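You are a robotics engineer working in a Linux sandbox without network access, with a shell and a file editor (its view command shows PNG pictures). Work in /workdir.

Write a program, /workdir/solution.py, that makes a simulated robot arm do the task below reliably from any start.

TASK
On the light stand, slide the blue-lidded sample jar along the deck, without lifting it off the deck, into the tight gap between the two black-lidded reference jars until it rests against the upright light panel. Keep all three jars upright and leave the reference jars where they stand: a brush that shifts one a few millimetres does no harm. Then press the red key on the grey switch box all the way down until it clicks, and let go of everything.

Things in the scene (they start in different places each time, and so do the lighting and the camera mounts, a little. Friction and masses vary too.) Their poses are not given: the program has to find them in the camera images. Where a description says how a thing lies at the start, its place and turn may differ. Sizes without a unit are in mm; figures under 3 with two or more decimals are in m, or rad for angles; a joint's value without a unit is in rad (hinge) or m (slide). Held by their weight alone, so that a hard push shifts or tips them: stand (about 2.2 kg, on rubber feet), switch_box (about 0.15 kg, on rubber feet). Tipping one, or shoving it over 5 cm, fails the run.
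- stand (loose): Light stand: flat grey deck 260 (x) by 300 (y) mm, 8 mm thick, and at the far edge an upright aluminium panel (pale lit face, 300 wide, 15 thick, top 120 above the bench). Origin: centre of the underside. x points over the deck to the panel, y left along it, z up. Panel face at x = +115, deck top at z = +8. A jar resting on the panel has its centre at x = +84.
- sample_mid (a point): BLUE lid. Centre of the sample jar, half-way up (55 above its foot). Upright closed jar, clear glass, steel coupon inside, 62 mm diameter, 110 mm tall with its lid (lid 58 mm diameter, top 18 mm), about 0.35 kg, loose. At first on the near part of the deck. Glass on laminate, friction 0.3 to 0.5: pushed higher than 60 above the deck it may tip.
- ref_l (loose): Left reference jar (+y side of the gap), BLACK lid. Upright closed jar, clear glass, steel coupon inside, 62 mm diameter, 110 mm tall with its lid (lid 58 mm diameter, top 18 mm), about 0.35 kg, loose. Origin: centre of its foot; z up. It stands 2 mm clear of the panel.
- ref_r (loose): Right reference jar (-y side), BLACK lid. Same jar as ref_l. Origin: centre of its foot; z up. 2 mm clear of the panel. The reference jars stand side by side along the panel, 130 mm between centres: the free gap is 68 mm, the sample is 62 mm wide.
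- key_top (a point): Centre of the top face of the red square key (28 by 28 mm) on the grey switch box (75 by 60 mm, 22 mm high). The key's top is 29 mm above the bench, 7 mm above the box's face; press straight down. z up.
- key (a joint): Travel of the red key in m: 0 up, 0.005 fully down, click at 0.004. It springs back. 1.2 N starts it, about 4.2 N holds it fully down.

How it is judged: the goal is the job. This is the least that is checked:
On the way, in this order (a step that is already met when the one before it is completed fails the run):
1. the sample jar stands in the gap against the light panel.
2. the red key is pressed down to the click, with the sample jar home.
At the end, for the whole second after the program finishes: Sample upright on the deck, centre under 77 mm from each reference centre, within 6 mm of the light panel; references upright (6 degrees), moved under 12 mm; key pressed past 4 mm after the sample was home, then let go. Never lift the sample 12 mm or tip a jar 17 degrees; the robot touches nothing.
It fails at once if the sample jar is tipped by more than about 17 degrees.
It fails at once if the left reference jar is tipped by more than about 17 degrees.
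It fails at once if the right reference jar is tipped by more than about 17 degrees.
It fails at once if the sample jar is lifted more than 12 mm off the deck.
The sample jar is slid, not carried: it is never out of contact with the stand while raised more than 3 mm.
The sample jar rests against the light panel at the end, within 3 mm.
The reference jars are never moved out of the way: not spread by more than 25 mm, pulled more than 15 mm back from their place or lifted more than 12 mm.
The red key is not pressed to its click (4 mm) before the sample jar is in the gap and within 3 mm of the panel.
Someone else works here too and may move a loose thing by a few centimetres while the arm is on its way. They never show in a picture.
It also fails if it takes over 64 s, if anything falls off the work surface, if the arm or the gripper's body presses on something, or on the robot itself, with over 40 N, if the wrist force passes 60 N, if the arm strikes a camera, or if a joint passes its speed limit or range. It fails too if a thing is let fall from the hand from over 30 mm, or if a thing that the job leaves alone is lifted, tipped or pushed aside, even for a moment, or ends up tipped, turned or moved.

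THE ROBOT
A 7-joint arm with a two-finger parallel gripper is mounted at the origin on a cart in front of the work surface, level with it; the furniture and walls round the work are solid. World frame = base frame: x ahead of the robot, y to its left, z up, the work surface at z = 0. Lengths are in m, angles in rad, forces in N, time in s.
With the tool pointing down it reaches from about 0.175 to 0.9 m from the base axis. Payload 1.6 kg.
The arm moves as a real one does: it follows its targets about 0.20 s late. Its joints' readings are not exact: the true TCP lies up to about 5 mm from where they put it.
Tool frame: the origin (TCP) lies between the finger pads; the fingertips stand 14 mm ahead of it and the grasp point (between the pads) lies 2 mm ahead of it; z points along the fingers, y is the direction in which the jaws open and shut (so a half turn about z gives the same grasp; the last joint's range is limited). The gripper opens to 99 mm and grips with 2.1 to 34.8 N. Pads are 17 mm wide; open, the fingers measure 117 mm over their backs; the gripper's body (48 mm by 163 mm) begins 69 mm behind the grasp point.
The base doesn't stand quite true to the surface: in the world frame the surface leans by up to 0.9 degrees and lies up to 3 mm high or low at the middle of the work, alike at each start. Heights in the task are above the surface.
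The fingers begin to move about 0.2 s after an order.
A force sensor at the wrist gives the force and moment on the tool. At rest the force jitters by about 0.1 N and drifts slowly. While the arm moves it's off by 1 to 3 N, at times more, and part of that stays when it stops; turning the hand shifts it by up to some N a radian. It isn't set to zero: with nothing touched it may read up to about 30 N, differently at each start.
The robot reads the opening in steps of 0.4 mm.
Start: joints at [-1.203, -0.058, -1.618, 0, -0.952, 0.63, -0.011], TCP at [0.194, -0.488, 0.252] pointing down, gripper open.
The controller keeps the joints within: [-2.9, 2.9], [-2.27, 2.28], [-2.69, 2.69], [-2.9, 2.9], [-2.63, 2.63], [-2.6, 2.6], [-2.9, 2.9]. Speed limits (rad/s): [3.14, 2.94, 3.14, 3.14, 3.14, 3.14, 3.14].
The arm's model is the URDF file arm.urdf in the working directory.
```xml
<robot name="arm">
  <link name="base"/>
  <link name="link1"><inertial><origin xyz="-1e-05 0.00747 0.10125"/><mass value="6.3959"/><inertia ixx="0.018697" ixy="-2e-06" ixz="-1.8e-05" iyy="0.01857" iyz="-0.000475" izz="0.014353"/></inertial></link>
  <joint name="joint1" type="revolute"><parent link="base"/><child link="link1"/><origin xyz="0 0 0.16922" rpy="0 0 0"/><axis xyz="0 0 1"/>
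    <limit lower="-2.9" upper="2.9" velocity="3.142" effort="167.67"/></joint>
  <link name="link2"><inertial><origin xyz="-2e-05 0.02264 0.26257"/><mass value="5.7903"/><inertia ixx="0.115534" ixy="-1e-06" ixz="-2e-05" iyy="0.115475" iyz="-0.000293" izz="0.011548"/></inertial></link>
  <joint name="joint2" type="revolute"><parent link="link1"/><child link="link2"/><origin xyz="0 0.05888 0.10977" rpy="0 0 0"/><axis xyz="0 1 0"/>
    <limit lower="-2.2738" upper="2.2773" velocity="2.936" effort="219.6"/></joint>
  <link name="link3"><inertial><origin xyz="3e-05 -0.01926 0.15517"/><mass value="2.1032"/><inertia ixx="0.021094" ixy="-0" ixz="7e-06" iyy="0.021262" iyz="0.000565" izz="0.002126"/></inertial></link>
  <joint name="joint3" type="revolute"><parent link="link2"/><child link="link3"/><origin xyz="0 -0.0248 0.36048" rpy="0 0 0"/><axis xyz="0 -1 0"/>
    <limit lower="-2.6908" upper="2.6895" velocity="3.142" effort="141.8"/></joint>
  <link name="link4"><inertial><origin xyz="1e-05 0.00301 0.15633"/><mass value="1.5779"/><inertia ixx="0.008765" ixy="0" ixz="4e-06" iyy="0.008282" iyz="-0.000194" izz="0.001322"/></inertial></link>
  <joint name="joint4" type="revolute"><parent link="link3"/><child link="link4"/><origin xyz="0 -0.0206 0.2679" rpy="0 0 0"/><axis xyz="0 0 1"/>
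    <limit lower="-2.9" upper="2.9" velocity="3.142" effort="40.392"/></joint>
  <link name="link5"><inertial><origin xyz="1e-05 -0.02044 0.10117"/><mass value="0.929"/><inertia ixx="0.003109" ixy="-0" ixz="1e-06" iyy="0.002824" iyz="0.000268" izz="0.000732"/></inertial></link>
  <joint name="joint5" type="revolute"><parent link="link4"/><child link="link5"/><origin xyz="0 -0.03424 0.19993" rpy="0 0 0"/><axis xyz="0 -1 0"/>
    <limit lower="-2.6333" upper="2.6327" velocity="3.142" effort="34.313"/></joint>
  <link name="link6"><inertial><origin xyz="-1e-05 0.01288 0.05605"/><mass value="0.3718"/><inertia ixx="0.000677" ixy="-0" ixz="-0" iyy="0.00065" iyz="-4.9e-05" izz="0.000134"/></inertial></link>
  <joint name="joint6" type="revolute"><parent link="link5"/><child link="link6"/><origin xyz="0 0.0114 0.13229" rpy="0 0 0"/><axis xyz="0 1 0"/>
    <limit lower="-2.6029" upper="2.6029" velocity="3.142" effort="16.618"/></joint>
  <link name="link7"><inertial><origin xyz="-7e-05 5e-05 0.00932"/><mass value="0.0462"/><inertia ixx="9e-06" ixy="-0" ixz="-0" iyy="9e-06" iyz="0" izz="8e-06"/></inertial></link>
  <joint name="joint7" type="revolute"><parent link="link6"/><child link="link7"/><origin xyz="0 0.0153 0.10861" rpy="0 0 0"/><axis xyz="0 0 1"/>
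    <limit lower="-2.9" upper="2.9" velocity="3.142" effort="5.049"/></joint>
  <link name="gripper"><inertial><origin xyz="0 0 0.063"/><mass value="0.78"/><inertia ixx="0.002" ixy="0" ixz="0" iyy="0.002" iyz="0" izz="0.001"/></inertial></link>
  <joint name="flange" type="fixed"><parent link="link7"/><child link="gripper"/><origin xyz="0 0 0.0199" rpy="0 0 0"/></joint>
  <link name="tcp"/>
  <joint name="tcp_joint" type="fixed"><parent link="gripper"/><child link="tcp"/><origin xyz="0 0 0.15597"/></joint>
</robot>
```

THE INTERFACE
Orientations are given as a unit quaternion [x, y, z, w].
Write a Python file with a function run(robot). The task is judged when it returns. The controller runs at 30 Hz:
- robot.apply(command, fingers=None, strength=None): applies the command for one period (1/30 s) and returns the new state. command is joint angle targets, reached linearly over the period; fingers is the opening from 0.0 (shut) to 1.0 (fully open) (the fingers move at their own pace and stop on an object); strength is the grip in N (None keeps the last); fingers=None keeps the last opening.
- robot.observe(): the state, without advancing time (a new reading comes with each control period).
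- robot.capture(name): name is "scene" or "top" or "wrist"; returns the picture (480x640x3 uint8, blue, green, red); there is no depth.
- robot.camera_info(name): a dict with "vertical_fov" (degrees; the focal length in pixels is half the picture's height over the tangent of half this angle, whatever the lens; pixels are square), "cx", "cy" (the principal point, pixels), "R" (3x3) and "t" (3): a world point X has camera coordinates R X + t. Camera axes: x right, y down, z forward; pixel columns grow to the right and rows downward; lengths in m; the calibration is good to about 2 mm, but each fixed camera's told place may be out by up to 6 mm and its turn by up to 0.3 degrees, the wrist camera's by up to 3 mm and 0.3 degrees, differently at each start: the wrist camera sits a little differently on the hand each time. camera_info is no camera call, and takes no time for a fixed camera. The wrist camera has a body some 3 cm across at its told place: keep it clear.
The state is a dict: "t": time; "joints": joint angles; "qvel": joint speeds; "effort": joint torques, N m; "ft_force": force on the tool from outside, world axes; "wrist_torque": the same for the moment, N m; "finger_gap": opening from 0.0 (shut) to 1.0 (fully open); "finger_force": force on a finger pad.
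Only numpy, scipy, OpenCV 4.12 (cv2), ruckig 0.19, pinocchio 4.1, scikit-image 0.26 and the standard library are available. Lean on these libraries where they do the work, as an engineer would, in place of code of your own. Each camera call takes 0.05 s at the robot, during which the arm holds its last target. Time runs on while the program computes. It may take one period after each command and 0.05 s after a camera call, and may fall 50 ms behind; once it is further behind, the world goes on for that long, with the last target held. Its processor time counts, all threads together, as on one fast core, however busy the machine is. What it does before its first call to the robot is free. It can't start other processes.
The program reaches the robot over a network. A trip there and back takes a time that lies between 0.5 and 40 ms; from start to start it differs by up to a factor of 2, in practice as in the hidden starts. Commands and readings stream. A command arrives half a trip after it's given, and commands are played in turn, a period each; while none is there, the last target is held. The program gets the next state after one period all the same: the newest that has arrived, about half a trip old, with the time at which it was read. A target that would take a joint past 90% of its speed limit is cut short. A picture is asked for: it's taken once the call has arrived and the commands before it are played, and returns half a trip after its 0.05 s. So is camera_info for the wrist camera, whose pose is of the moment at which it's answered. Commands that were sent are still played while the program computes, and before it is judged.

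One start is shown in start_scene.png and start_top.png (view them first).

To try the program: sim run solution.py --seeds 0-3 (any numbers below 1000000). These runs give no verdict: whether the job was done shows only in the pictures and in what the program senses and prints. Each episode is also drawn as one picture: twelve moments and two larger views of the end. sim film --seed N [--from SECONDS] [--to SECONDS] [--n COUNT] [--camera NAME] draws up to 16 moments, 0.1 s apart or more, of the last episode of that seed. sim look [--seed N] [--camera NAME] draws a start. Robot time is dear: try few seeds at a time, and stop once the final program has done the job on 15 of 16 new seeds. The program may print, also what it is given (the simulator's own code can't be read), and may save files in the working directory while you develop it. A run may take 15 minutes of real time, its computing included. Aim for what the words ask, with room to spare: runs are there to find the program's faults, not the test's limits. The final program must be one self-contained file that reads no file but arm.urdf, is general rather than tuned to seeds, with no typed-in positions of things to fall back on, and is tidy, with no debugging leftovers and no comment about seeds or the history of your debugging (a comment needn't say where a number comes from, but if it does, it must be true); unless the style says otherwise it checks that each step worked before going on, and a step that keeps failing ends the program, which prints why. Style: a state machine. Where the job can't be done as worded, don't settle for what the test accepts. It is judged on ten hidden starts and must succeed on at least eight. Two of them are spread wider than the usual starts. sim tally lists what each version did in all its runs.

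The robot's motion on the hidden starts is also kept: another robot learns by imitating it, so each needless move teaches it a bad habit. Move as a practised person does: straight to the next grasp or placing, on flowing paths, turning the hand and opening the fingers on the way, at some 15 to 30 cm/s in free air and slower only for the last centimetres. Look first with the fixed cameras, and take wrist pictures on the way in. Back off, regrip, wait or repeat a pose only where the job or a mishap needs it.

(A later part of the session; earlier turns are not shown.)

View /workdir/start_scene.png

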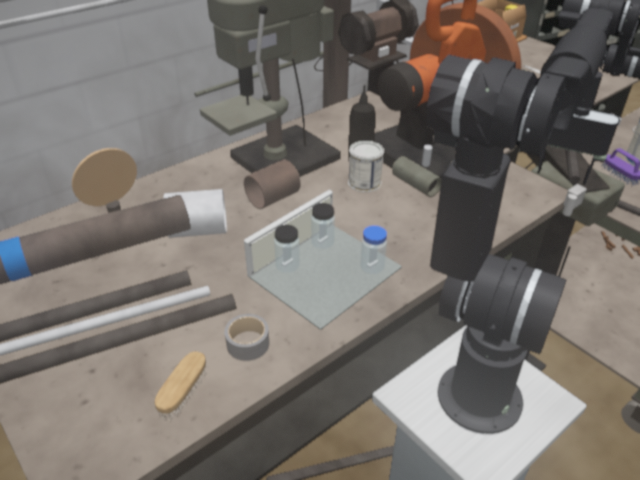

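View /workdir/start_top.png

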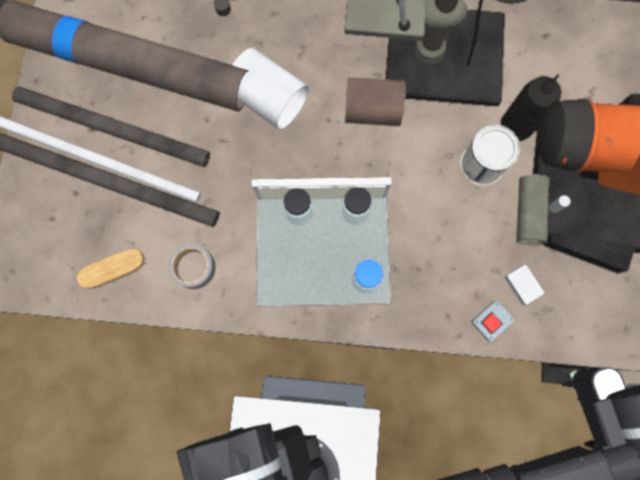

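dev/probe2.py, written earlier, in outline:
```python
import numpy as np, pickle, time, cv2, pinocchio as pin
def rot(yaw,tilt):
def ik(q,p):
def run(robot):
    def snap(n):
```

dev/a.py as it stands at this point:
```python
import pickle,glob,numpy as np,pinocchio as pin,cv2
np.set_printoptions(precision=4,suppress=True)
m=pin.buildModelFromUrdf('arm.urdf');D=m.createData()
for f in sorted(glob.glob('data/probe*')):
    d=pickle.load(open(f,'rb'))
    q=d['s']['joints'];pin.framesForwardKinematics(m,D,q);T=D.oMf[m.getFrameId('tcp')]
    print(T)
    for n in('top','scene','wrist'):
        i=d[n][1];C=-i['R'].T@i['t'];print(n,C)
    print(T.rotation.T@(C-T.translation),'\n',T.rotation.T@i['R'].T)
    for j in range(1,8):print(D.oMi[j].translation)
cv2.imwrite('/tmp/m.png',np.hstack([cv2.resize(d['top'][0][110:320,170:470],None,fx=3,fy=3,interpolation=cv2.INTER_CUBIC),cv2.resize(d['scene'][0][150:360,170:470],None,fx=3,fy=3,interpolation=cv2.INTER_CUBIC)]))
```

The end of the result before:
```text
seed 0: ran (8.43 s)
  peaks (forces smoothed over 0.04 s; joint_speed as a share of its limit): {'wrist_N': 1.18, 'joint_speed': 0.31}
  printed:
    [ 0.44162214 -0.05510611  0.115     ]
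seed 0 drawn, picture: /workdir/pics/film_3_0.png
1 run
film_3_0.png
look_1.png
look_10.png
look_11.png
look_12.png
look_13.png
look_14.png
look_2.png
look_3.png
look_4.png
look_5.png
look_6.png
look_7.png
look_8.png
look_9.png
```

```bash
cd /workdir; cat > dev/a.py <<'E'
import pickle,numpy as np,cv2,sys
sys.path.insert(0,'dev')
from probe2 import *
np.set_printoptions(precision=4,suppress=True,linewidth=200)
log,pics,s0=pickle.load(open('data/p2.pkl','rb'))
def fk(q):
    pin.framesForwardKinematics(m,D,q);return D.oMf[F].translation.copy()
for k,(q,s) in enumerate(log):
    if k<100 or k>150:print(k,round(s['t'],3),fk(q),fk(s['joints']),s['ft_force'].round(1),round(s['finger_gap'],3))
print(log[-1][0])
for n,im,a,b,i in pics:print(n,a['t'],b['t'])
im=[p[1] for p in pics[2:]]
im+= [im[0]*0]*(9-len(im))
cv2.imwrite('/tmp/m.png',np.vstack([np.hstack(im[i*3:i*3+3]) for i in range(3)]))
E
python3 dev/a.py
```

View /tmp/m.png

View /workdir/pics/film_3_0.png

```text
0 0.183 [ 0.194  -0.4874  0.252 ] [ 0.194  -0.4874  0.252 ] [ 3.   5.7 -9.3] 0.999
1 0.217 [ 0.1941 -0.4873  0.252 ] [ 0.194  -0.4874  0.252 ] [ 2.8  5.6 -9.3] 0.999
2 0.25 [ 0.1941 -0.4871  0.252 ] [ 0.194  -0.4874  0.252 ] [ 2.8  5.4 -9.3] 0.999
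3 0.283 [ 0.1943 -0.4868  0.2519] [ 0.194  -0.4874  0.2521] [ 3.   5.2 -9.2] 0.999
4 0.317 [ 0.1945 -0.4862  0.2519] [ 0.194  -0.4874  0.2521] [ 2.8  5.4 -9.1] 0.999
5 0.35 [ 0.1948 -0.4854  0.2518] [ 0.194  -0.4873  0.2521] [ 3.   5.9 -9.1] 0.999
6 0.383 [ 0.1953 -0.4843  0.2516] [ 0.194  -0.4873  0.2521] [ 2.7  5.4 -9.1] 0.991
7 0.417 [ 0.1959 -0.4829  0.2514] [ 0.194  -0.4872  0.252 ] [ 2.4  5.4 -9.3] 0.94
8 0.45 [ 0.1966 -0.4812  0.2511] [ 0.1941 -0.487   0.2519] [ 3.1  5.4 -8.8] 0.872
9 0.483 [ 0.1974 -0.4791  0.2508] [ 0.1943 -0.4866  0.2518] [ 2.9  5.1 -9.3] 0.793
10 0.517 [ 0.1985 -0.4766  0.2505] [ 0.1946 -0.4861  0.2516] [ 2.9  5.3 -9.6] 0.706
11 0.55 [ 0.1997 -0.4737  0.2501] [ 0.195  -0.4852  0.2514] [  2.6   5.4 -10.2] 0.619
12 0.583 [ 0.201  -0.4703  0.2496] [ 0.1954 -0.4841  0.2512] [  1.4   5.4 -10. ] 0.531
13 0.617 [ 0.2026 -0.4666  0.249 ] [ 0.196  -0.4826  0.2509] [ 2.1  5.5 -9.6] 0.476
14 0.65 [ 0.2043 -0.4624  0.2484] [ 0.1968 -0.4807  0.2505] [ 2.3  6.3 -9.2] 0.448
15 0.683 [ 0.2062 -0.4577  0.2478] [ 0.1976 -0.4785  0.2502] [ 1.1  5.6 -9. ] 0.432
16 0.717 [ 0.2083 -0.4526  0.247 ] [ 0.1986 -0.476   0.2498] [ 1.5  4.4 -9.3] 0.428
17 0.75 [ 0.2106 -0.4471  0.2462] [ 0.1998 -0.4731  0.2494] [ 0.6  4.1 -8.4] 0.424
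18 0.783 [ 0.213  -0.4411  0.2454] [ 0.2012 -0.4697  0.249 ] [ 0.8  5.2 -9.2] 0.42
19 0.817 [ 0.2157 -0.4347  0.2445] [ 0.2028 -0.4659  0.2485] [ 0.3  4.9 -8.8] 0.42
20 0.85 [ 0.2185 -0.4279  0.2435] [ 0.2045 -0.4618  0.248 ] [ 2.4  3.8 -9.2] 0.42
21 0.883 [ 0.2214 -0.4207  0.2425] [ 0.2064 -0.4572  0.2474] [  1.1   4.4 -10.3] 0.42
22 0.917 [ 0.2246 -0.413   0.2414] [ 0.2085 -0.4522  0.2468] [  1.6   4.5 -11.3] 0.42
23 0.95 [ 0.2279 -0.405   0.2402] [ 0.2108 -0.4468  0.2461] [  1.1   3.9 -10.7] 0.42
24 0.983 [ 0.2313 -0.3967  0.239 ] [ 0.2132 -0.441   0.2453] [  0.5   4.2 -11.1] 0.42
25 1.017 [ 0.2349 -0.388   0.2378] [ 0.2158 -0.4347  0.2444] [  3.4   5.6 -10. ] 0.42
26 1.05 [ 0.2386 -0.3789  0.2365] [ 0.2186 -0.428   0.2435] [ 1.5  5.6 -9.1] 0.42
27 1.083 [ 0.2424 -0.3696  0.2351] [ 0.2215 -0.4209  0.2426] [ 1.2  7.2 -8.9] 0.42
28 1.117 [ 0.2464 -0.36    0.2338] [ 0.2246 -0.4134  0.2416] [ 0.2  6.4 -9.8] 0.42
29 1.15 [ 0.2504 -0.3502  0.2323] [ 0.2279 -0.4055  0.2405] [ 2.2  5.5 -9.9] 0.42
30 1.183 [ 0.2545 -0.3401  0.2309] [ 0.2313 -0.3973  0.2394] [ 1.7  4.3 -9.8] 0.42
31 1.217 [ 0.2588 -0.3298  0.2294] [ 0.2348 -0.3887  0.2383] [  2.6   6.  -11.6] 0.42
32 1.25 [ 0.263  -0.3194  0.2279] [ 0.2385 -0.3798  0.2371] [  0.1   5.6 -10.2] 0.42
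33 1.283 [ 0.2674 -0.3089  0.2264] [ 0.2423 -0.3706  0.2359] [-1.3  5.5 -9.6] 0.42
34 1.317 [ 0.2718 -0.2982  0.2249] [ 0.2462 -0.3612  0.2346] [ -2.1   5.  -11.2] 0.42
35 1.35 [ 0.2762 -0.2874  0.2233] [ 0.2501 -0.3515  0.2333] [ -0.7   7.3 -13.2] 0.42
36 1.383 [ 0.2806 -0.2767  0.2218] [ 0.2542 -0.3415  0.232 ] [ 1.2  7.7 -9.9] 0.42
37 1.417 [ 0.285  -0.2658  0.2202] [ 0.2584 -0.3314  0.2306] [ -1.    5.1 -12.6] 0.42
38 1.45 [ 0.2895 -0.2551  0.2187] [ 0.2626 -0.3211  0.2292] [ -0.4   2.9 -10.7] 0.42
39 1.483 [ 0.2939 -0.2443  0.2172] [ 0.2669 -0.3107  0.2277] [ 0.5  6.1 -9.4] 0.42
40 1.592 [ 0.2983 -0.2336  0.2156] [ 0.2808 -0.2766  0.223 ] [ -1.3   7.4 -10.1] 0.42
41 1.625 [ 0.3026 -0.2231  0.2141] [ 0.2842 -0.2674  0.2218] [-0.3  7.7 -9.5] 0.42
42 1.658 [ 0.3069 -0.2127  0.2126] [ 0.2869 -0.2599  0.221 ] [ -0.3   5.3 -10.1] 0.42
43 1.692 [ 0.3111 -0.2024  0.2111] [ 0.2896 -0.2537  0.2203] [ -1.3   4.  -11.9] 0.42
44 1.725 [ 0.3152 -0.1923  0.2097] [ 0.2927 -0.2474  0.2196] [ -0.6   5.3 -11.6] 0.42
45 1.758 [ 0.3193 -0.1825  0.2083] [ 0.2961 -0.2402  0.2184] [ -2.    4.7 -12.4] 0.42
46 1.792 [ 0.3232 -0.1729  0.2069] [ 0.2996 -0.2321  0.2168] [ -3.5   4.6 -12.1] 0.42
47 1.825 [ 0.3271 -0.1636  0.2056] [ 0.3032 -0.2232  0.215 ] [ -1.7   4.5 -11.2] 0.42
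48 1.858 [ 0.3308 -0.1545  0.2043] [ 0.3069 -0.2139  0.2133] [  0.1   2.1 -12.2] 0.42
49 1.892 [ 0.3343 -0.1458  0.203 ] [ 0.3107 -0.2043  0.2116] [  0.2   4.1 -11.2] 0.42
50 1.925 [ 0.3378 -0.1375  0.2018] [ 0.3146 -0.1948  0.2102] [  0.1   4.8 -11.5] 0.42
51 1.958 [ 0.3411 -0.1295  0.2007] [ 0.3185 -0.1854  0.2089] [ -0.2   2.  -12.1] 0.42
52 1.992 [ 0.3442 -0.1218  0.1996] [ 0.3223 -0.1761  0.2077] [ -1.7   4.9 -11.4] 0.42
53 2.025 [ 0.3472 -0.1146  0.1985] [ 0.3261 -0.167   0.2066] [ -1.    4.1 -12.6] 0.42
54 2.058 [ 0.35   -0.1078  0.1976] [ 0.3298 -0.1582  0.2054] [ -1.7   4.  -11.5] 0.42
55 2.158 [ 0.3526 -0.1014  0.1966] [ 0.34   -0.1334  0.202 ] [ -3.8   4.1 -13. ] 0.42
56 2.192 [ 0.3551 -0.0954  0.1958] [ 0.3426 -0.1264  0.2009] [ -3.5   4.4 -12.9] 0.42
57 2.225 [ 0.3573 -0.0899  0.195 ] [ 0.3446 -0.1207  0.2   ] [ -3.7   3.3 -11.8] 0.42
58 2.258 [ 0.3594 -0.0848  0.1943] [ 0.3466 -0.1159  0.1994] [ -2.    3.9 -11.1] 0.42
59 2.292 [ 0.3613 -0.0801  0.1936] [ 0.3486 -0.1113  0.1988] [ -1.8   3.7 -11.7] 0.42
60 2.325 [ 0.3631 -0.0759  0.193 ] [ 0.3507 -0.1066  0.1981] [ -2.5   4.3 -11.4] 0.42
61 2.358 [ 0.3646 -0.0722  0.1924] [ 0.3528 -0.1017  0.1974] [ -3.5   3.3 -12.7] 0.42
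62 2.392 [ 0.366  -0.0688  0.192 ] [ 0.3548 -0.0967  0.1965] [ -3.4   1.9 -13.3] 0.42
63 2.425 [ 0.3672 -0.0659  0.1916] [ 0.3567 -0.0917  0.1956] [ -2.8   3.1 -13.7] 0.42
64 2.458 [ 0.3682 -0.0634  0.1912] [ 0.3586 -0.0869  0.1947] [ -3.2   3.  -13.2] 0.42
65 2.492 [ 0.3691 -0.0613  0.1909] [ 0.3602 -0.0824  0.1939] [ -4.3   2.9 -13.2] 0.42
66 2.525 [ 0.3698 -0.0595  0.1906] [ 0.3617 -0.0782  0.1932] [ -4.5   2.3 -12.8] 0.42
67 2.558 [ 0.3704 -0.0581  0.1904] [ 0.3632 -0.0744  0.1926] [ -3.2   2.8 -11.9] 0.42
68 2.658 [ 0.3708 -0.0571  0.1903] [ 0.367  -0.0656  0.1914] [ -2.7   2.8 -12.7] 0.42
69 2.692 [ 0.3711 -0.0563  0.1902] [ 0.3678 -0.0636  0.191 ] [ -3.3   2.8 -13. ] 0.42
70 2.725 [ 0.3714 -0.0557  0.1901] [ 0.3685 -0.062   0.1907] [ -2.6   3.3 -14. ] 0.42
71 2.758 [ 0.3715 -0.0554  0.19  ] [ 0.369  -0.0607  0.1906] [ -2.5   3.4 -13.5] 0.42
72 2.792 [ 0.3716 -0.0552  0.19  ] [ 0.3695 -0.0597  0.1905] [ -2.8   2.7 -13.4] 0.42
73 2.825 [ 0.3716 -0.0551  0.19  ] [ 0.37   -0.0588  0.1904] [ -3.2   2.8 -12.7] 0.42
74 2.858 [ 0.3716 -0.0551  0.19  ] [ 0.3704 -0.058   0.1903] [ -3.1   2.  -12.5] 0.42
75 2.892 [ 0.3716 -0.0551  0.19  ] [ 0.3707 -0.0574  0.1901] [ -3.1   1.6 -12.4] 0.42
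76 2.925 [ 0.3716 -0.0551  0.19  ] [ 0.3709 -0.0568  0.1901] [ -2.4   2.2 -12.9] 0.42
77 2.958 [ 0.3716 -0.0551  0.19  ] [ 0.3711 -0.0564  0.19  ] [ -3.1   2.5 -12.5] 0.42
78 2.992 [ 0.3716 -0.0551  0.19  ] [ 0.3712 -0.0561  0.1899] [ -3.2   1.9 -12.7] 0.42
79 3.025 [ 0.3716 -0.0551  0.19  ] [ 0.3713 -0.0559  0.1899] [ -3.1   2.1 -12.3] 0.42
80 3.058 [ 0.3716 -0.0551  0.19  ] [ 0.3714 -0.0557  0.1899] [ -3.1   2.2 -12.6] 0.42
81 3.092 [ 0.3716 -0.0551  0.19  ] [ 0.3714 -0.0556  0.19  ] [ -2.9   2.8 -12.7] 0.42
82 3.125 [ 0.3716 -0.0551  0.19  ] [ 0.3715 -0.0555  0.19  ] [ -2.9   2.5 -12.9] 0.42
83 3.158 [ 0.3716 -0.0551  0.19  ] [ 0.3715 -0.0555  0.19  ] [ -3.2   2.3 -13.1] 0.42
84 3.192 [ 0.3716 -0.0551  0.19  ] [ 0.3715 -0.0554  0.19  ] [ -3.    2.1 -12.9] 0.42
85 3.225 [ 0.3716 -0.0551  0.19  ] [ 0.3716 -0.0554  0.19  ] [ -2.9   2.  -12.8] 0.42
86 3.258 [ 0.3716 -0.0551  0.19  ] [ 0.3716 -0.0553  0.19  ] [ -3.    2.4 -12.7] 0.42
87 3.292 [ 0.3716 -0.0551  0.19  ] [ 0.3716 -0.0553  0.19  ] [ -3.2   2.3 -12.8] 0.42
88 3.325 [ 0.3716 -0.0551  0.19  ] [ 0.3716 -0.0553  0.19  ] [ -2.9   2.1 -12.8] 0.42
89 3.358 [ 0.3716 -0.0551  0.19  ] [ 0.3716 -0.0552  0.19  ] [ -3.1   2.2 -12.9] 0.42
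90 3.392 [ 0.3716 -0.0551  0.19  ] [ 0.3716 -0.0552  0.19  ] [ -3.    2.3 -12.6] 0.42
91 3.425 [ 0.3716 -0.0551  0.19  ] [ 0.3716 -0.0552  0.19  ] [ -3.    2.2 -12.8] 0.42
92 3.458 [ 0.3716 -0.0551  0.19  ] [ 0.3716 -0.0552  0.19  ] [ -3.1   2.4 -12.6] 0.42
93 3.492 [ 0.3716 -0.0551  0.19  ] [ 0.3716 -0.0552  0.19  ] [ -3.1   2.4 -12.7] 0.42
94 3.6 [ 0.3716 -0.0551  0.19  ] [ 0.3716 -0.0551  0.19  ] [ -3.3   2.3 -12.8] 0.42
95 3.633 [ 0.3716 -0.0551  0.19  ] [ 0.3716 -0.0551  0.19  ] [ -3.3   2.3 -13. ] 0.42
96 3.667 [ 0.3716 -0.0551  0.1898] [ 0.3716 -0.0551  0.19  ] [ -3.    2.3 -12.9] 0.42
97 3.7 [ 0.3716 -0.0551  0.1895] [ 0.3716 -0.0551  0.19  ] [ -3.1   2.3 -12.8] 0.42
98 3.733 [ 0.3716 -0.0551  0.1888] [ 0.3716 -0.0551  0.19  ] [ -3.    2.3 -12.9] 0.42
99 3.767 [ 0.3716 -0.0551  0.1878] [ 0.3716 -0.0551  0.19  ] [ -3.1   2.3 -12.7] 0.42
151 5.567 [ 0.3716 -0.0551  0.055 ] [ 0.3914 -0.0646  0.0947] [ -3.1   2.  -13. ] 0.42
152 5.6 [ 0.3716 -0.0551  0.055 ] [ 0.3914 -0.0646  0.0947] [ -3.1   1.9 -13.2] 0.42
153 5.633 [ 0.3716 -0.0551  0.055 ] [ 0.3914 -0.0645  0.0947] [ -3.1   2.2 -12.9] 0.42
154 5.742 [ 0.3716 -0.0551  0.055 ] [ 0.3914 -0.0645  0.0947] [ -2.7   2.3 -13. ] 0.42
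155 5.908 [ 0.3716 -0.0551  0.055 ] [ 0.3914 -0.0645  0.0946] [ -3.    2.4 -13.1] 0.42
156 5.942 [ 0.3718 -0.0551  0.055 ] [ 0.3914 -0.0645  0.0946] [ -3.    2.3 -13.2] 0.42
157 5.975 [ 0.3722 -0.0551  0.055 ] [ 0.3914 -0.0645  0.0946] [ -3.    2.3 -12.9] 0.42
158 6.008 [ 0.3728 -0.0551  0.055 ] [ 0.3914 -0.0646  0.0946] [ -3.1   2.3 -13. ] 0.42
159 6.042 [ 0.3737 -0.0551  0.055 ] [ 0.3914 -0.0646  0.0946] [ -2.8   2.1 -12.9] 0.42
160 6.075 [ 0.3749 -0.0551  0.055 ] [ 0.3915 -0.0647  0.0946] [ -3.1   2.4 -12.8] 0.42
161 6.108 [ 0.3763 -0.0551  0.055 ] [ 0.3917 -0.0648  0.0945] [ -3.    2.2 -12.7] 0.42
162 6.142 [ 0.378  -0.0551  0.055 ] [ 0.392  -0.0648  0.0943] [ -3.4   2.3 -12.8] 0.42
163 6.175 [ 0.3798 -0.0551  0.055 ] [ 0.3925 -0.0647  0.0939] [ -3.4   2.  -12.1] 0.42
164 6.208 [ 0.3816 -0.0551  0.055 ] [ 0.393  -0.0646  0.0932] [ -3.5   1.9 -12.5] 0.42
165 6.242 [ 0.3835 -0.0551  0.055 ] [ 0.3935 -0.0643  0.092 ] [ -3.6   2.1 -12.5] 0.42
166 6.275 [ 0.3853 -0.0551  0.055 ] [ 0.394  -0.064   0.0904] [ -4.    1.9 -12.6] 0.42
167 6.308 [ 0.3869 -0.0551  0.055 ] [ 0.3944 -0.0635  0.0885] [ -4.1   1.3 -12.9] 0.42
168 6.342 [ 0.3884 -0.0551  0.055 ] [ 0.3949 -0.0629  0.0863] [ -3.6   1.7 -12.3] 0.42
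169 6.375 [ 0.3896 -0.0551  0.055 ] [ 0.3954 -0.0622  0.0838] [ -2.5   2.  -13.2] 0.42
170 6.408 [ 0.3905 -0.0551  0.055 ] [ 0.3957 -0.0615  0.0811] [ -3.2   2.3 -13. ] 0.42
171 6.442 [ 0.3911 -0.0551  0.055 ] [ 0.396  -0.0608  0.0784] [ -3.6   2.3 -13.6] 0.42
172 6.475 [ 0.3915 -0.0551  0.055 ] [ 0.3963 -0.0601  0.0758] [ -3.7   2.4 -12.6] 0.42
173 6.508 [ 0.3916 -0.0551  0.055 ] [ 0.3965 -0.0594  0.0734] [ -4.9   1.6 -13.4] 0.42
174 6.542 [ 0.3916 -0.0551  0.055 ] [ 0.3966 -0.0588  0.0713] [ -3.9   1.4 -13. ] 0.42
175 6.575 [ 0.3916 -0.0551  0.055 ] [ 0.3968 -0.0584  0.0695] [ -3.9   1.8 -13.1] 0.42
176 6.608 [ 0.3916 -0.0551  0.055 ] [ 0.3969 -0.058   0.0682] [ -3.3   2.3 -13.2] 0.42
177 6.642 [ 0.3916 -0.0551  0.055 ] [ 0.3971 -0.0578  0.0673] [ -2.8   2.  -12.8] 0.42
178 6.675 [ 0.3916 -0.0551  0.055 ] [ 0.3973 -0.0577  0.0667] [ -3.    2.3 -12.6] 0.42
179 6.708 [ 0.3916 -0.0551  0.055 ] [ 0.3975 -0.0577  0.0665] [ -2.9   2.4 -12.7] 0.42
180 6.742 [ 0.3916 -0.0551  0.055 ] [ 0.3978 -0.0577  0.0666] [ -3.1   2.4 -12.7] 0.42
181 6.775 [ 0.3916 -0.0551  0.055 ] [ 0.398  -0.0578  0.0667] [ -3.2   2.1 -12.8] 0.42
182 6.808 [ 0.3916 -0.0551  0.055 ] [ 0.3982 -0.0579  0.0668] [ -2.9   1.9 -12.8] 0.42
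183 6.842 [ 0.3916 -0.0551  0.055 ] [ 0.3984 -0.058   0.0669] [ -3.1   2.3 -12.6] 0.42
184 6.875 [ 0.3916 -0.0551  0.055 ] [ 0.3984 -0.058   0.067 ] [ -3.1   2.2 -12.7] 0.42
185 6.908 [ 0.3916 -0.0551  0.055 ] [ 0.3985 -0.0581  0.067 ] [ -3.4   2.6 -12.9] 0.42
186 6.942 [ 0.3916 -0.0551  0.055 ] [ 0.3985 -0.0581  0.067 ] [ -3.2   2.5 -12.9] 0.42
187 6.975 [ 0.3916 -0.0551  0.055 ] [ 0.3985 -0.0581  0.067 ] [ -3.2   2.5 -12.8] 0.42
188 7.008 [ 0.3916 -0.0551  0.055 ] [ 0.3986 -0.0581  0.0671] [ -3.2   2.3 -12.7] 0.42
189 7.117 [ 0.3916 -0.0551  0.055 ] [ 0.3986 -0.0581  0.0671] [ -3.2   2.4 -12.9] 0.42
[-0.3921 -0.9441 -2.7066  0.3022 -0.8703 -0.0424 -0.5344]
top 0.0083 0.0833
scene 0.0833 0.15
wrist 1.4833 1.5583
wrist 2.0583 2.125
wrist 2.5583 2.625
wrist 3.4917 3.5667
wrist 4.2667 4.3333
wrist 5.6333 5.7083
scene 5.7417 5.8083
top 5.8083 5.875
wrist 7.0083 7.0833
```

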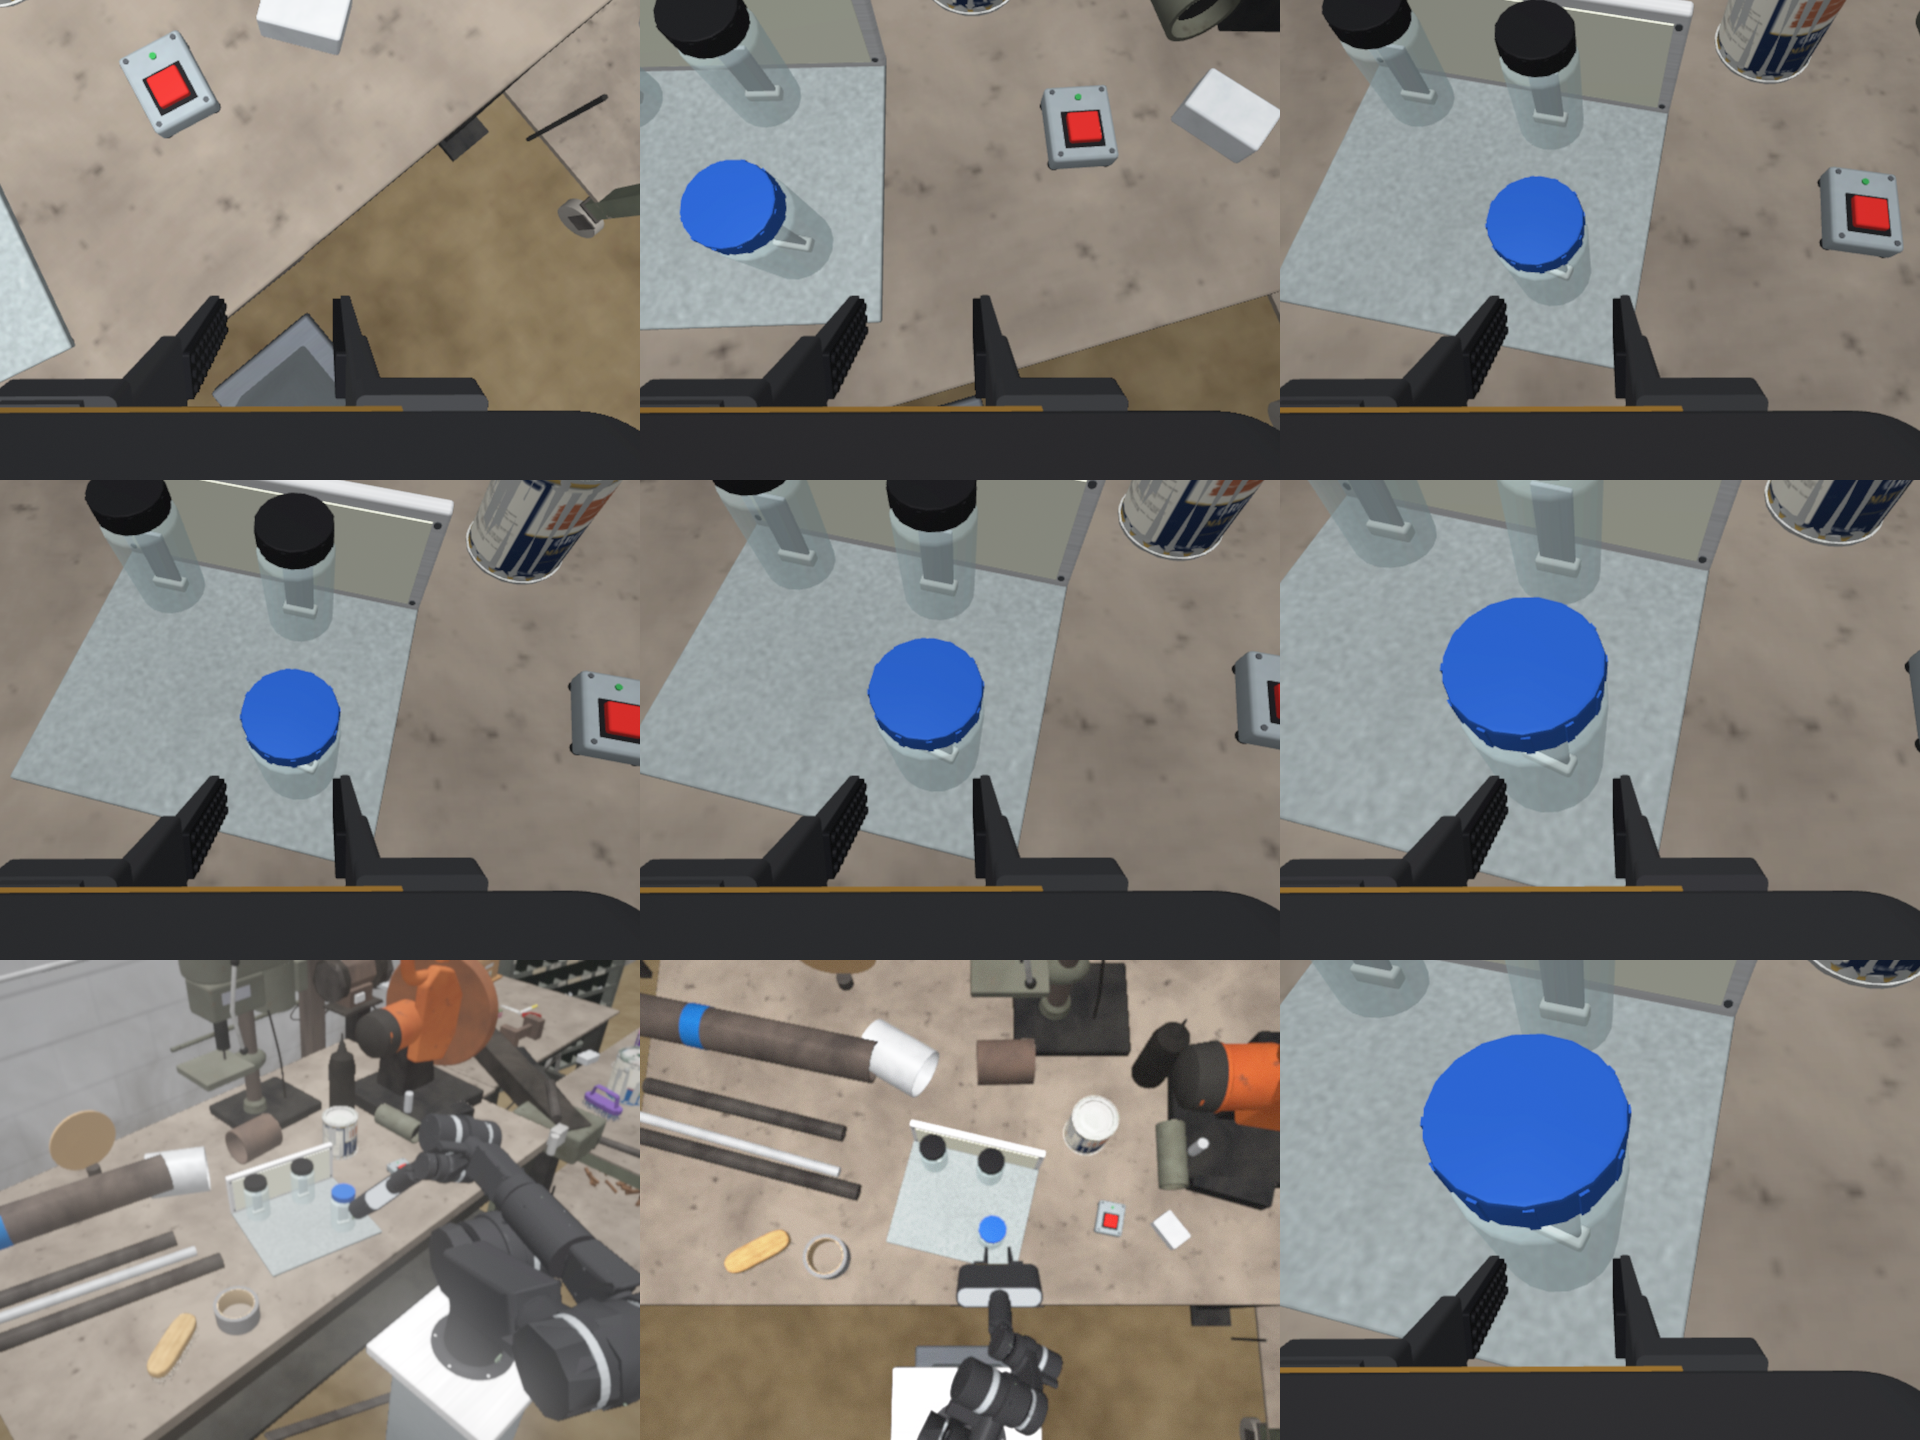

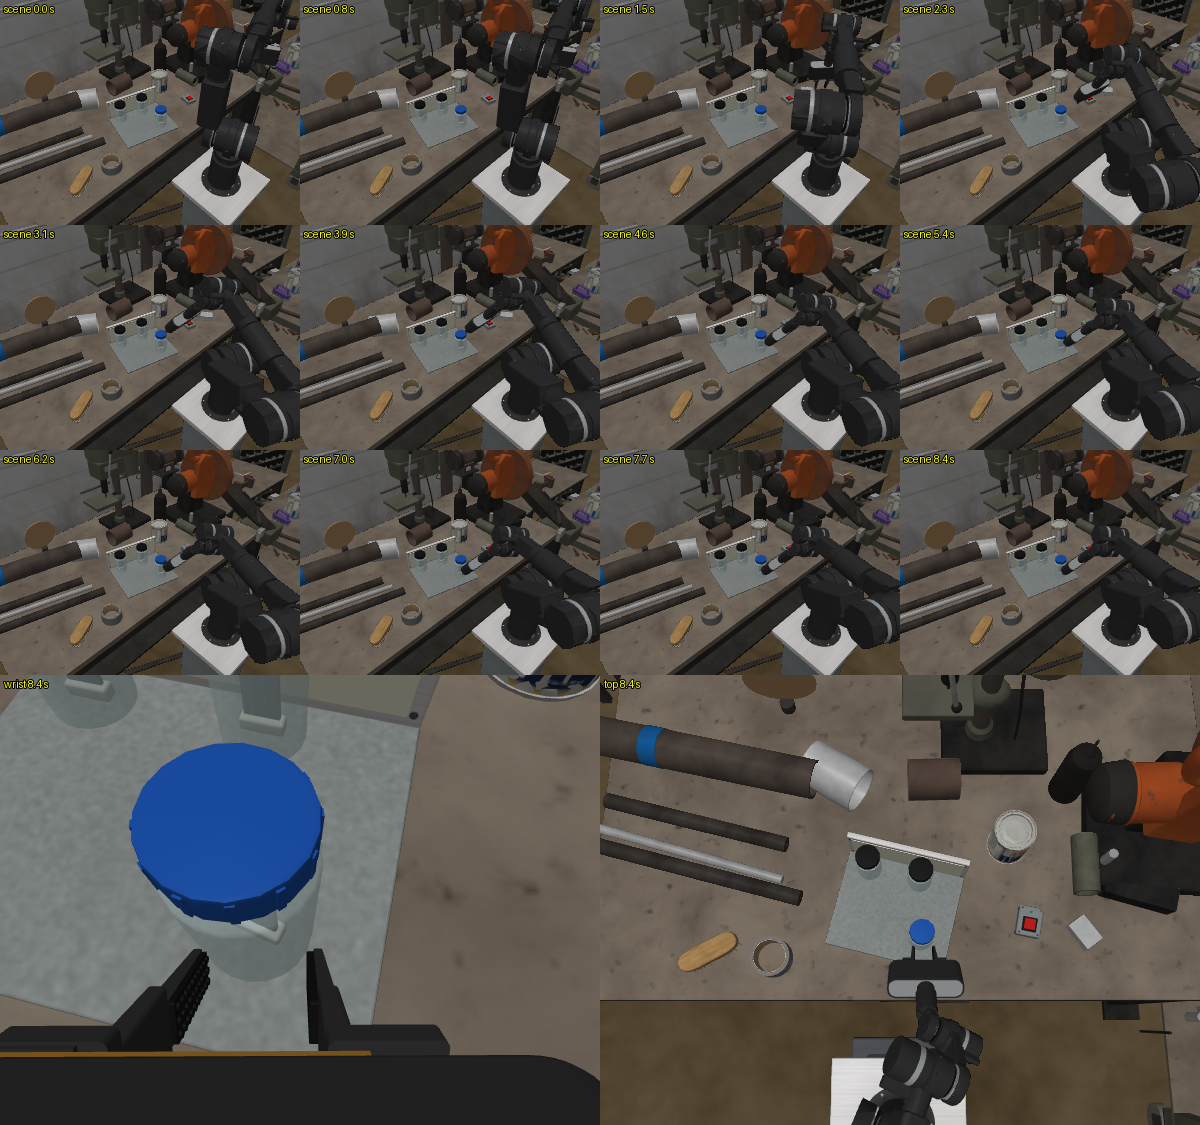

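```bash
cd /workdir; mkdir -p data/top; for s in $(seq 20 67); do f=$(sim look --seed $s --camera top | awk '{print $2}'); mv $f data/top/$s.png; done; python3 -c "
import cv2,numpy as np
im=[cv2.imread(f'data/top/{i}.png')[90:350,140:540] for i in range(20,68)]
cv2.imwrite('/tmp/m.png',cv2.resize(np.vstack([np.hstack(im[i*6:i*6+6]) for i in range(8)]),None,fx=.8,fy=.8,interpolation=cv2.INTER_AREA))"
cat > dev/b.py <<'E'
import sys;sys.path.insert(0,'dev')
from probe2 import *
np.set_printoptions(precision=2,suppress=True,linewidth=200)
q0=np.array([-1.203,-0.058,-1.618,0,-0.952,0.63,-0.011])
def ik2(q,p,q6):
    q=q.copy();R=rot(p[3],p[4]);q[5]=q6
    for _ in range(5):
        J=pin.computeFrameJacobian(m,D,q,F,pin.LOCAL_WORLD_ALIGNED);pin.framesForwardKinematics(m,D,q);T=D.oMf[F];J=J.copy();J[:,5]=0
        e=np.r_[p[:3]-T.translation,pin.log3(R@T.rotation.T)]
        q+=J.T@np.linalg.solve(J@J.T+1e-6*np.eye(6),e)
    return q,np.linalg.svd(J)[1][-1],np.abs(e).max()
p0=np.array([.194,-.487,.252,-1.19,0])
for q6 in (0.63,0,-.4,-.8):
  print('q6',q6)
  for g in ([.33,0,.057,0,.52],[.33,0,.12,0,.52],[.37,.15,.057,-1.1,.52],[.37,-.15,.057,1.1,.52],[.45,-.15,.057,1.1,.52],[.56,0,.057,0,.52],[.42,.33,.04,.5,0]):
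    q=q0
    for s in np.linspace(0,1,60):q,sv,e=ik2(q,p0+s*(np.array(g)-p0),.63+s*(q6-.63))
    print(g,q,round(sv,3),round(e,4),'elbow',D.oMi[3].translation,'j5',D.oMi[5].translation,'j6',D.oMi[6].translation)
E
python3 dev/b.py
```

View /tmp/m.png

```text
q6 0.63
[0.33, 0, 0.057, 0, 0.52] [-0.05 -2.42 -3.14  0.02 -1.27  0.63 -0.03] 0.018 0.005 elbow [-0.3   0.05  0.08] j5 [ 0.07 -0.02  0.36] j6 [ 0.19 -0.02  0.31]
[0.33, 0, 0.12, 0, 0.52] [-0.04 -1.73 -2.86  0.02 -0.86  0.63 -0.04] 0.074 0.0 elbow [-0.35  0.05  0.22] j5 [ 0.07 -0.02  0.42] j6 [ 0.19 -0.02  0.37]
[0.37, 0.15, 0.057, -1.1, 0.52] [ 0.81 -0.17 -2.23 -0.51 -0.67  0.63  2.11] 0.221 0.0 elbow [-0.07 -0.02  0.63] j5 [0.26 0.25 0.43] j6 [0.32 0.27 0.31]
[0.37, -0.15, 0.057, 1.1, 0.52] [-0.85 -0.17 -2.21  0.49 -0.7   0.63 -2.13] 0.222 0.0 elbow [-0.01  0.07  0.63] j5 [ 0.22 -0.27  0.41] j6 [ 0.29 -0.28  0.3 ]
[0.45, -0.15, 0.057, 1.1, 0.52] [-0.72  0.   -2.07  0.53 -0.63  0.63 -2.03] 0.235 0.0 elbow [0.02 0.03 0.64] j5 [ 0.29 -0.28  0.4 ] j6 [ 0.37 -0.28  0.3 ]
[0.56, 0, 0.057, 0, 0.52] [-0.01 -0.23 -2.42  0.02  0.2   0.63 -0.03] 0.143 0.0 elbow [-0.08  0.04  0.63] j5 [ 0.3  -0.02  0.36] j6 [ 0.42 -0.02  0.3 ]
[0.42, 0.33, 0.04, 0.5, 0] [ 0.65  0.1  -1.93 -0.   -0.48  0.63  0.15] 0.234 0.0 elbow [0.01 0.05 0.64] j5 [0.37 0.26 0.43] j6 [0.43 0.32 0.32]
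q6 0
[0.33, 0, 0.057, 0, 0.52] [-0.05 -1.27 -2.77  0.03 -1.12  0.   -0.05] 0.07 0.0 elbow [-0.34  0.05  0.39] j5 [ 0.12 -0.03  0.42] j6 [ 0.19 -0.02  0.3 ]
[0.33, 0, 0.12, 0, 0.52] [-0.05 -1.22 -2.62  0.03 -1.22  0.   -0.05] 0.072 0.0 elbow [-0.34  0.05  0.4 ] j5 [ 0.12 -0.03  0.48] j6 [ 0.19 -0.02  0.37]
[0.37, 0.15, 0.057, -1.1, 0.52] [ 0.87  0.06 -2.01 -0.49 -1.32  0.    2.15] 0.234 0.0 elbow [-0.01  0.04  0.64] j5 [0.3  0.32 0.43] j6 [0.32 0.27 0.31]
[0.37, -0.15, 0.057, 1.1, 0.52] [-0.9   0.06 -2.    0.48 -1.35  0.   -2.17] 0.235 0.0 elbow [0.04 0.   0.64] j5 [ 0.25 -0.34  0.41] j6 [ 0.29 -0.28  0.3 ]
[0.45, -0.15, 0.057, 1.1, 0.52] [-0.77  0.2  -1.83  0.51 -1.31  0.   -2.06] 0.229 0.0 elbow [ 0.08 -0.03  0.63] j5 [ 0.34 -0.35  0.41] j6 [ 0.37 -0.28  0.3 ]
[0.56, 0, 0.057, 0, 0.52] [-0.02 -0.17 -2.22  0.02 -0.57  0.   -0.03] 0.131 0.0 elbow [-0.06  0.04  0.63] j5 [ 0.35 -0.03  0.42] j6 [ 0.42 -0.02  0.3 ]
[0.42, 0.33, 0.04, 0.5, 0] [ 0.65  0.28 -1.67  0.   -1.2   0.    0.15] 0.216 0.0 elbow [0.06 0.09 0.63] j5 [0.44 0.31 0.46] j6 [0.43 0.32 0.32]
q6 -0.4
[0.33, 0, 0.057, 0, 0.52] [-0.05 -0.94 -2.63  0.03 -1.33 -0.4  -0.07] 0.057 0.0 elbow [-0.29  0.05  0.49] j5 [ 0.17 -0.03  0.43] j6 [ 0.19 -0.02  0.3 ]
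[0.33, 0, 0.12, 0, 0.52] [-0.05 -0.96 -2.5   0.03 -1.48 -0.4  -0.06] 0.063 0.0 elbow [-0.29  0.05  0.49] j5 [ 0.17 -0.03  0.5 ] j6 [ 0.19 -0.02  0.37]
[0.37, 0.15, 0.057, -1.1, 0.52] [ 0.87  0.21 -1.89 -0.5  -1.69 -0.4   2.17] 0.232 0.0 elbow [0.02 0.08 0.63] j5 [0.33 0.36 0.41] j6 [0.32 0.27 0.31]
[0.37, -0.15, 0.057, 1.1, 0.52] [-0.9   0.21 -1.88  0.49 -1.71 -0.4  -2.19] 0.232 0.0 elbow [ 0.07 -0.04  0.63] j5 [ 0.28 -0.38  0.38] j6 [ 0.29 -0.28  0.3 ]
[0.45, -0.15, 0.057, 1.1, 0.52] [-0.77  0.35 -1.7   0.52 -1.7  -0.4  -2.07] 0.219 0.0 elbow [ 0.11 -0.06  0.62] j5 [ 0.37 -0.38  0.39] j6 [ 0.37 -0.28  0.3 ]
[0.56, 0, 0.057, 0, 0.52] [-0.02 -0.05 -2.07  0.02 -1.   -0.4  -0.03] 0.121 0.0 elbow [-0.02  0.03  0.64] j5 [ 0.4  -0.03  0.43] j6 [ 0.42 -0.02  0.3 ]
[0.42, 0.33, 0.04, 0.5, 0] [ 0.65  0.42 -1.51 -0.   -1.62 -0.4   0.15] 0.203 0.0 elbow [0.1  0.12 0.61] j5 [0.48 0.34 0.45] j6 [0.43 0.32 0.32]
q6 -0.8
[0.33, 0, 0.057, 0, 0.52] [-0.06 -0.67 -2.52  0.05 -1.57 -0.8  -0.09] 0.045 0.0 elbow [-0.22  0.05  0.56] j5 [ 0.22 -0.03  0.43] j6 [ 0.19 -0.02  0.3 ]
[0.33, 0, 0.12, 0, 0.52] [-0.06 -0.73 -2.41  0.03 -1.74 -0.8  -0.07] 0.056 0.0 elbow [-0.24  0.05  0.55] j5 [ 0.22 -0.03  0.49] j6 [ 0.19 -0.02  0.37]
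[0.37, 0.15, 0.057, -1.1, 0.52] [ 0.86  0.36 -1.81 -0.51 -2.03 -0.8   2.19] 0.227 0.0 elbow [0.06 0.12 0.62] j5 [0.35 0.38 0.37] j6 [0.32 0.27 0.31]
[0.37, -0.15, 0.057, 1.1, 0.52] [-0.89  0.36 -1.79  0.5  -2.06 -0.8  -2.21] 0.226 0.0 elbow [ 0.11 -0.08  0.62] j5 [ 0.31 -0.4   0.35] j6 [ 0.29 -0.28  0.3 ]
[0.45, -0.15, 0.057, 1.1, 0.52] [-0.76  0.49 -1.6   0.52 -2.06 -0.8  -2.08] 0.21 0.0 elbow [ 0.15 -0.09  0.6 ] j5 [ 0.4  -0.4   0.35] j6 [ 0.37 -0.28  0.3 ]
[0.56, 0, 0.057, 0, 0.52] [-0.02  0.1  -1.93  0.02 -1.39 -0.8  -0.03] 0.113 0.0 elbow [0.04 0.03 0.64] j5 [ 0.45 -0.03  0.43] j6 [ 0.42 -0.02  0.3 ]
[0.42, 0.33, 0.04, 0.5, 0] [ 0.65  0.56 -1.37 -0.   -2.   -0.8   0.15] 0.191 0.0 elbow [0.13 0.14 0.58] j5 [0.51 0.37 0.42] j6 [0.43 0.32 0.32]
```

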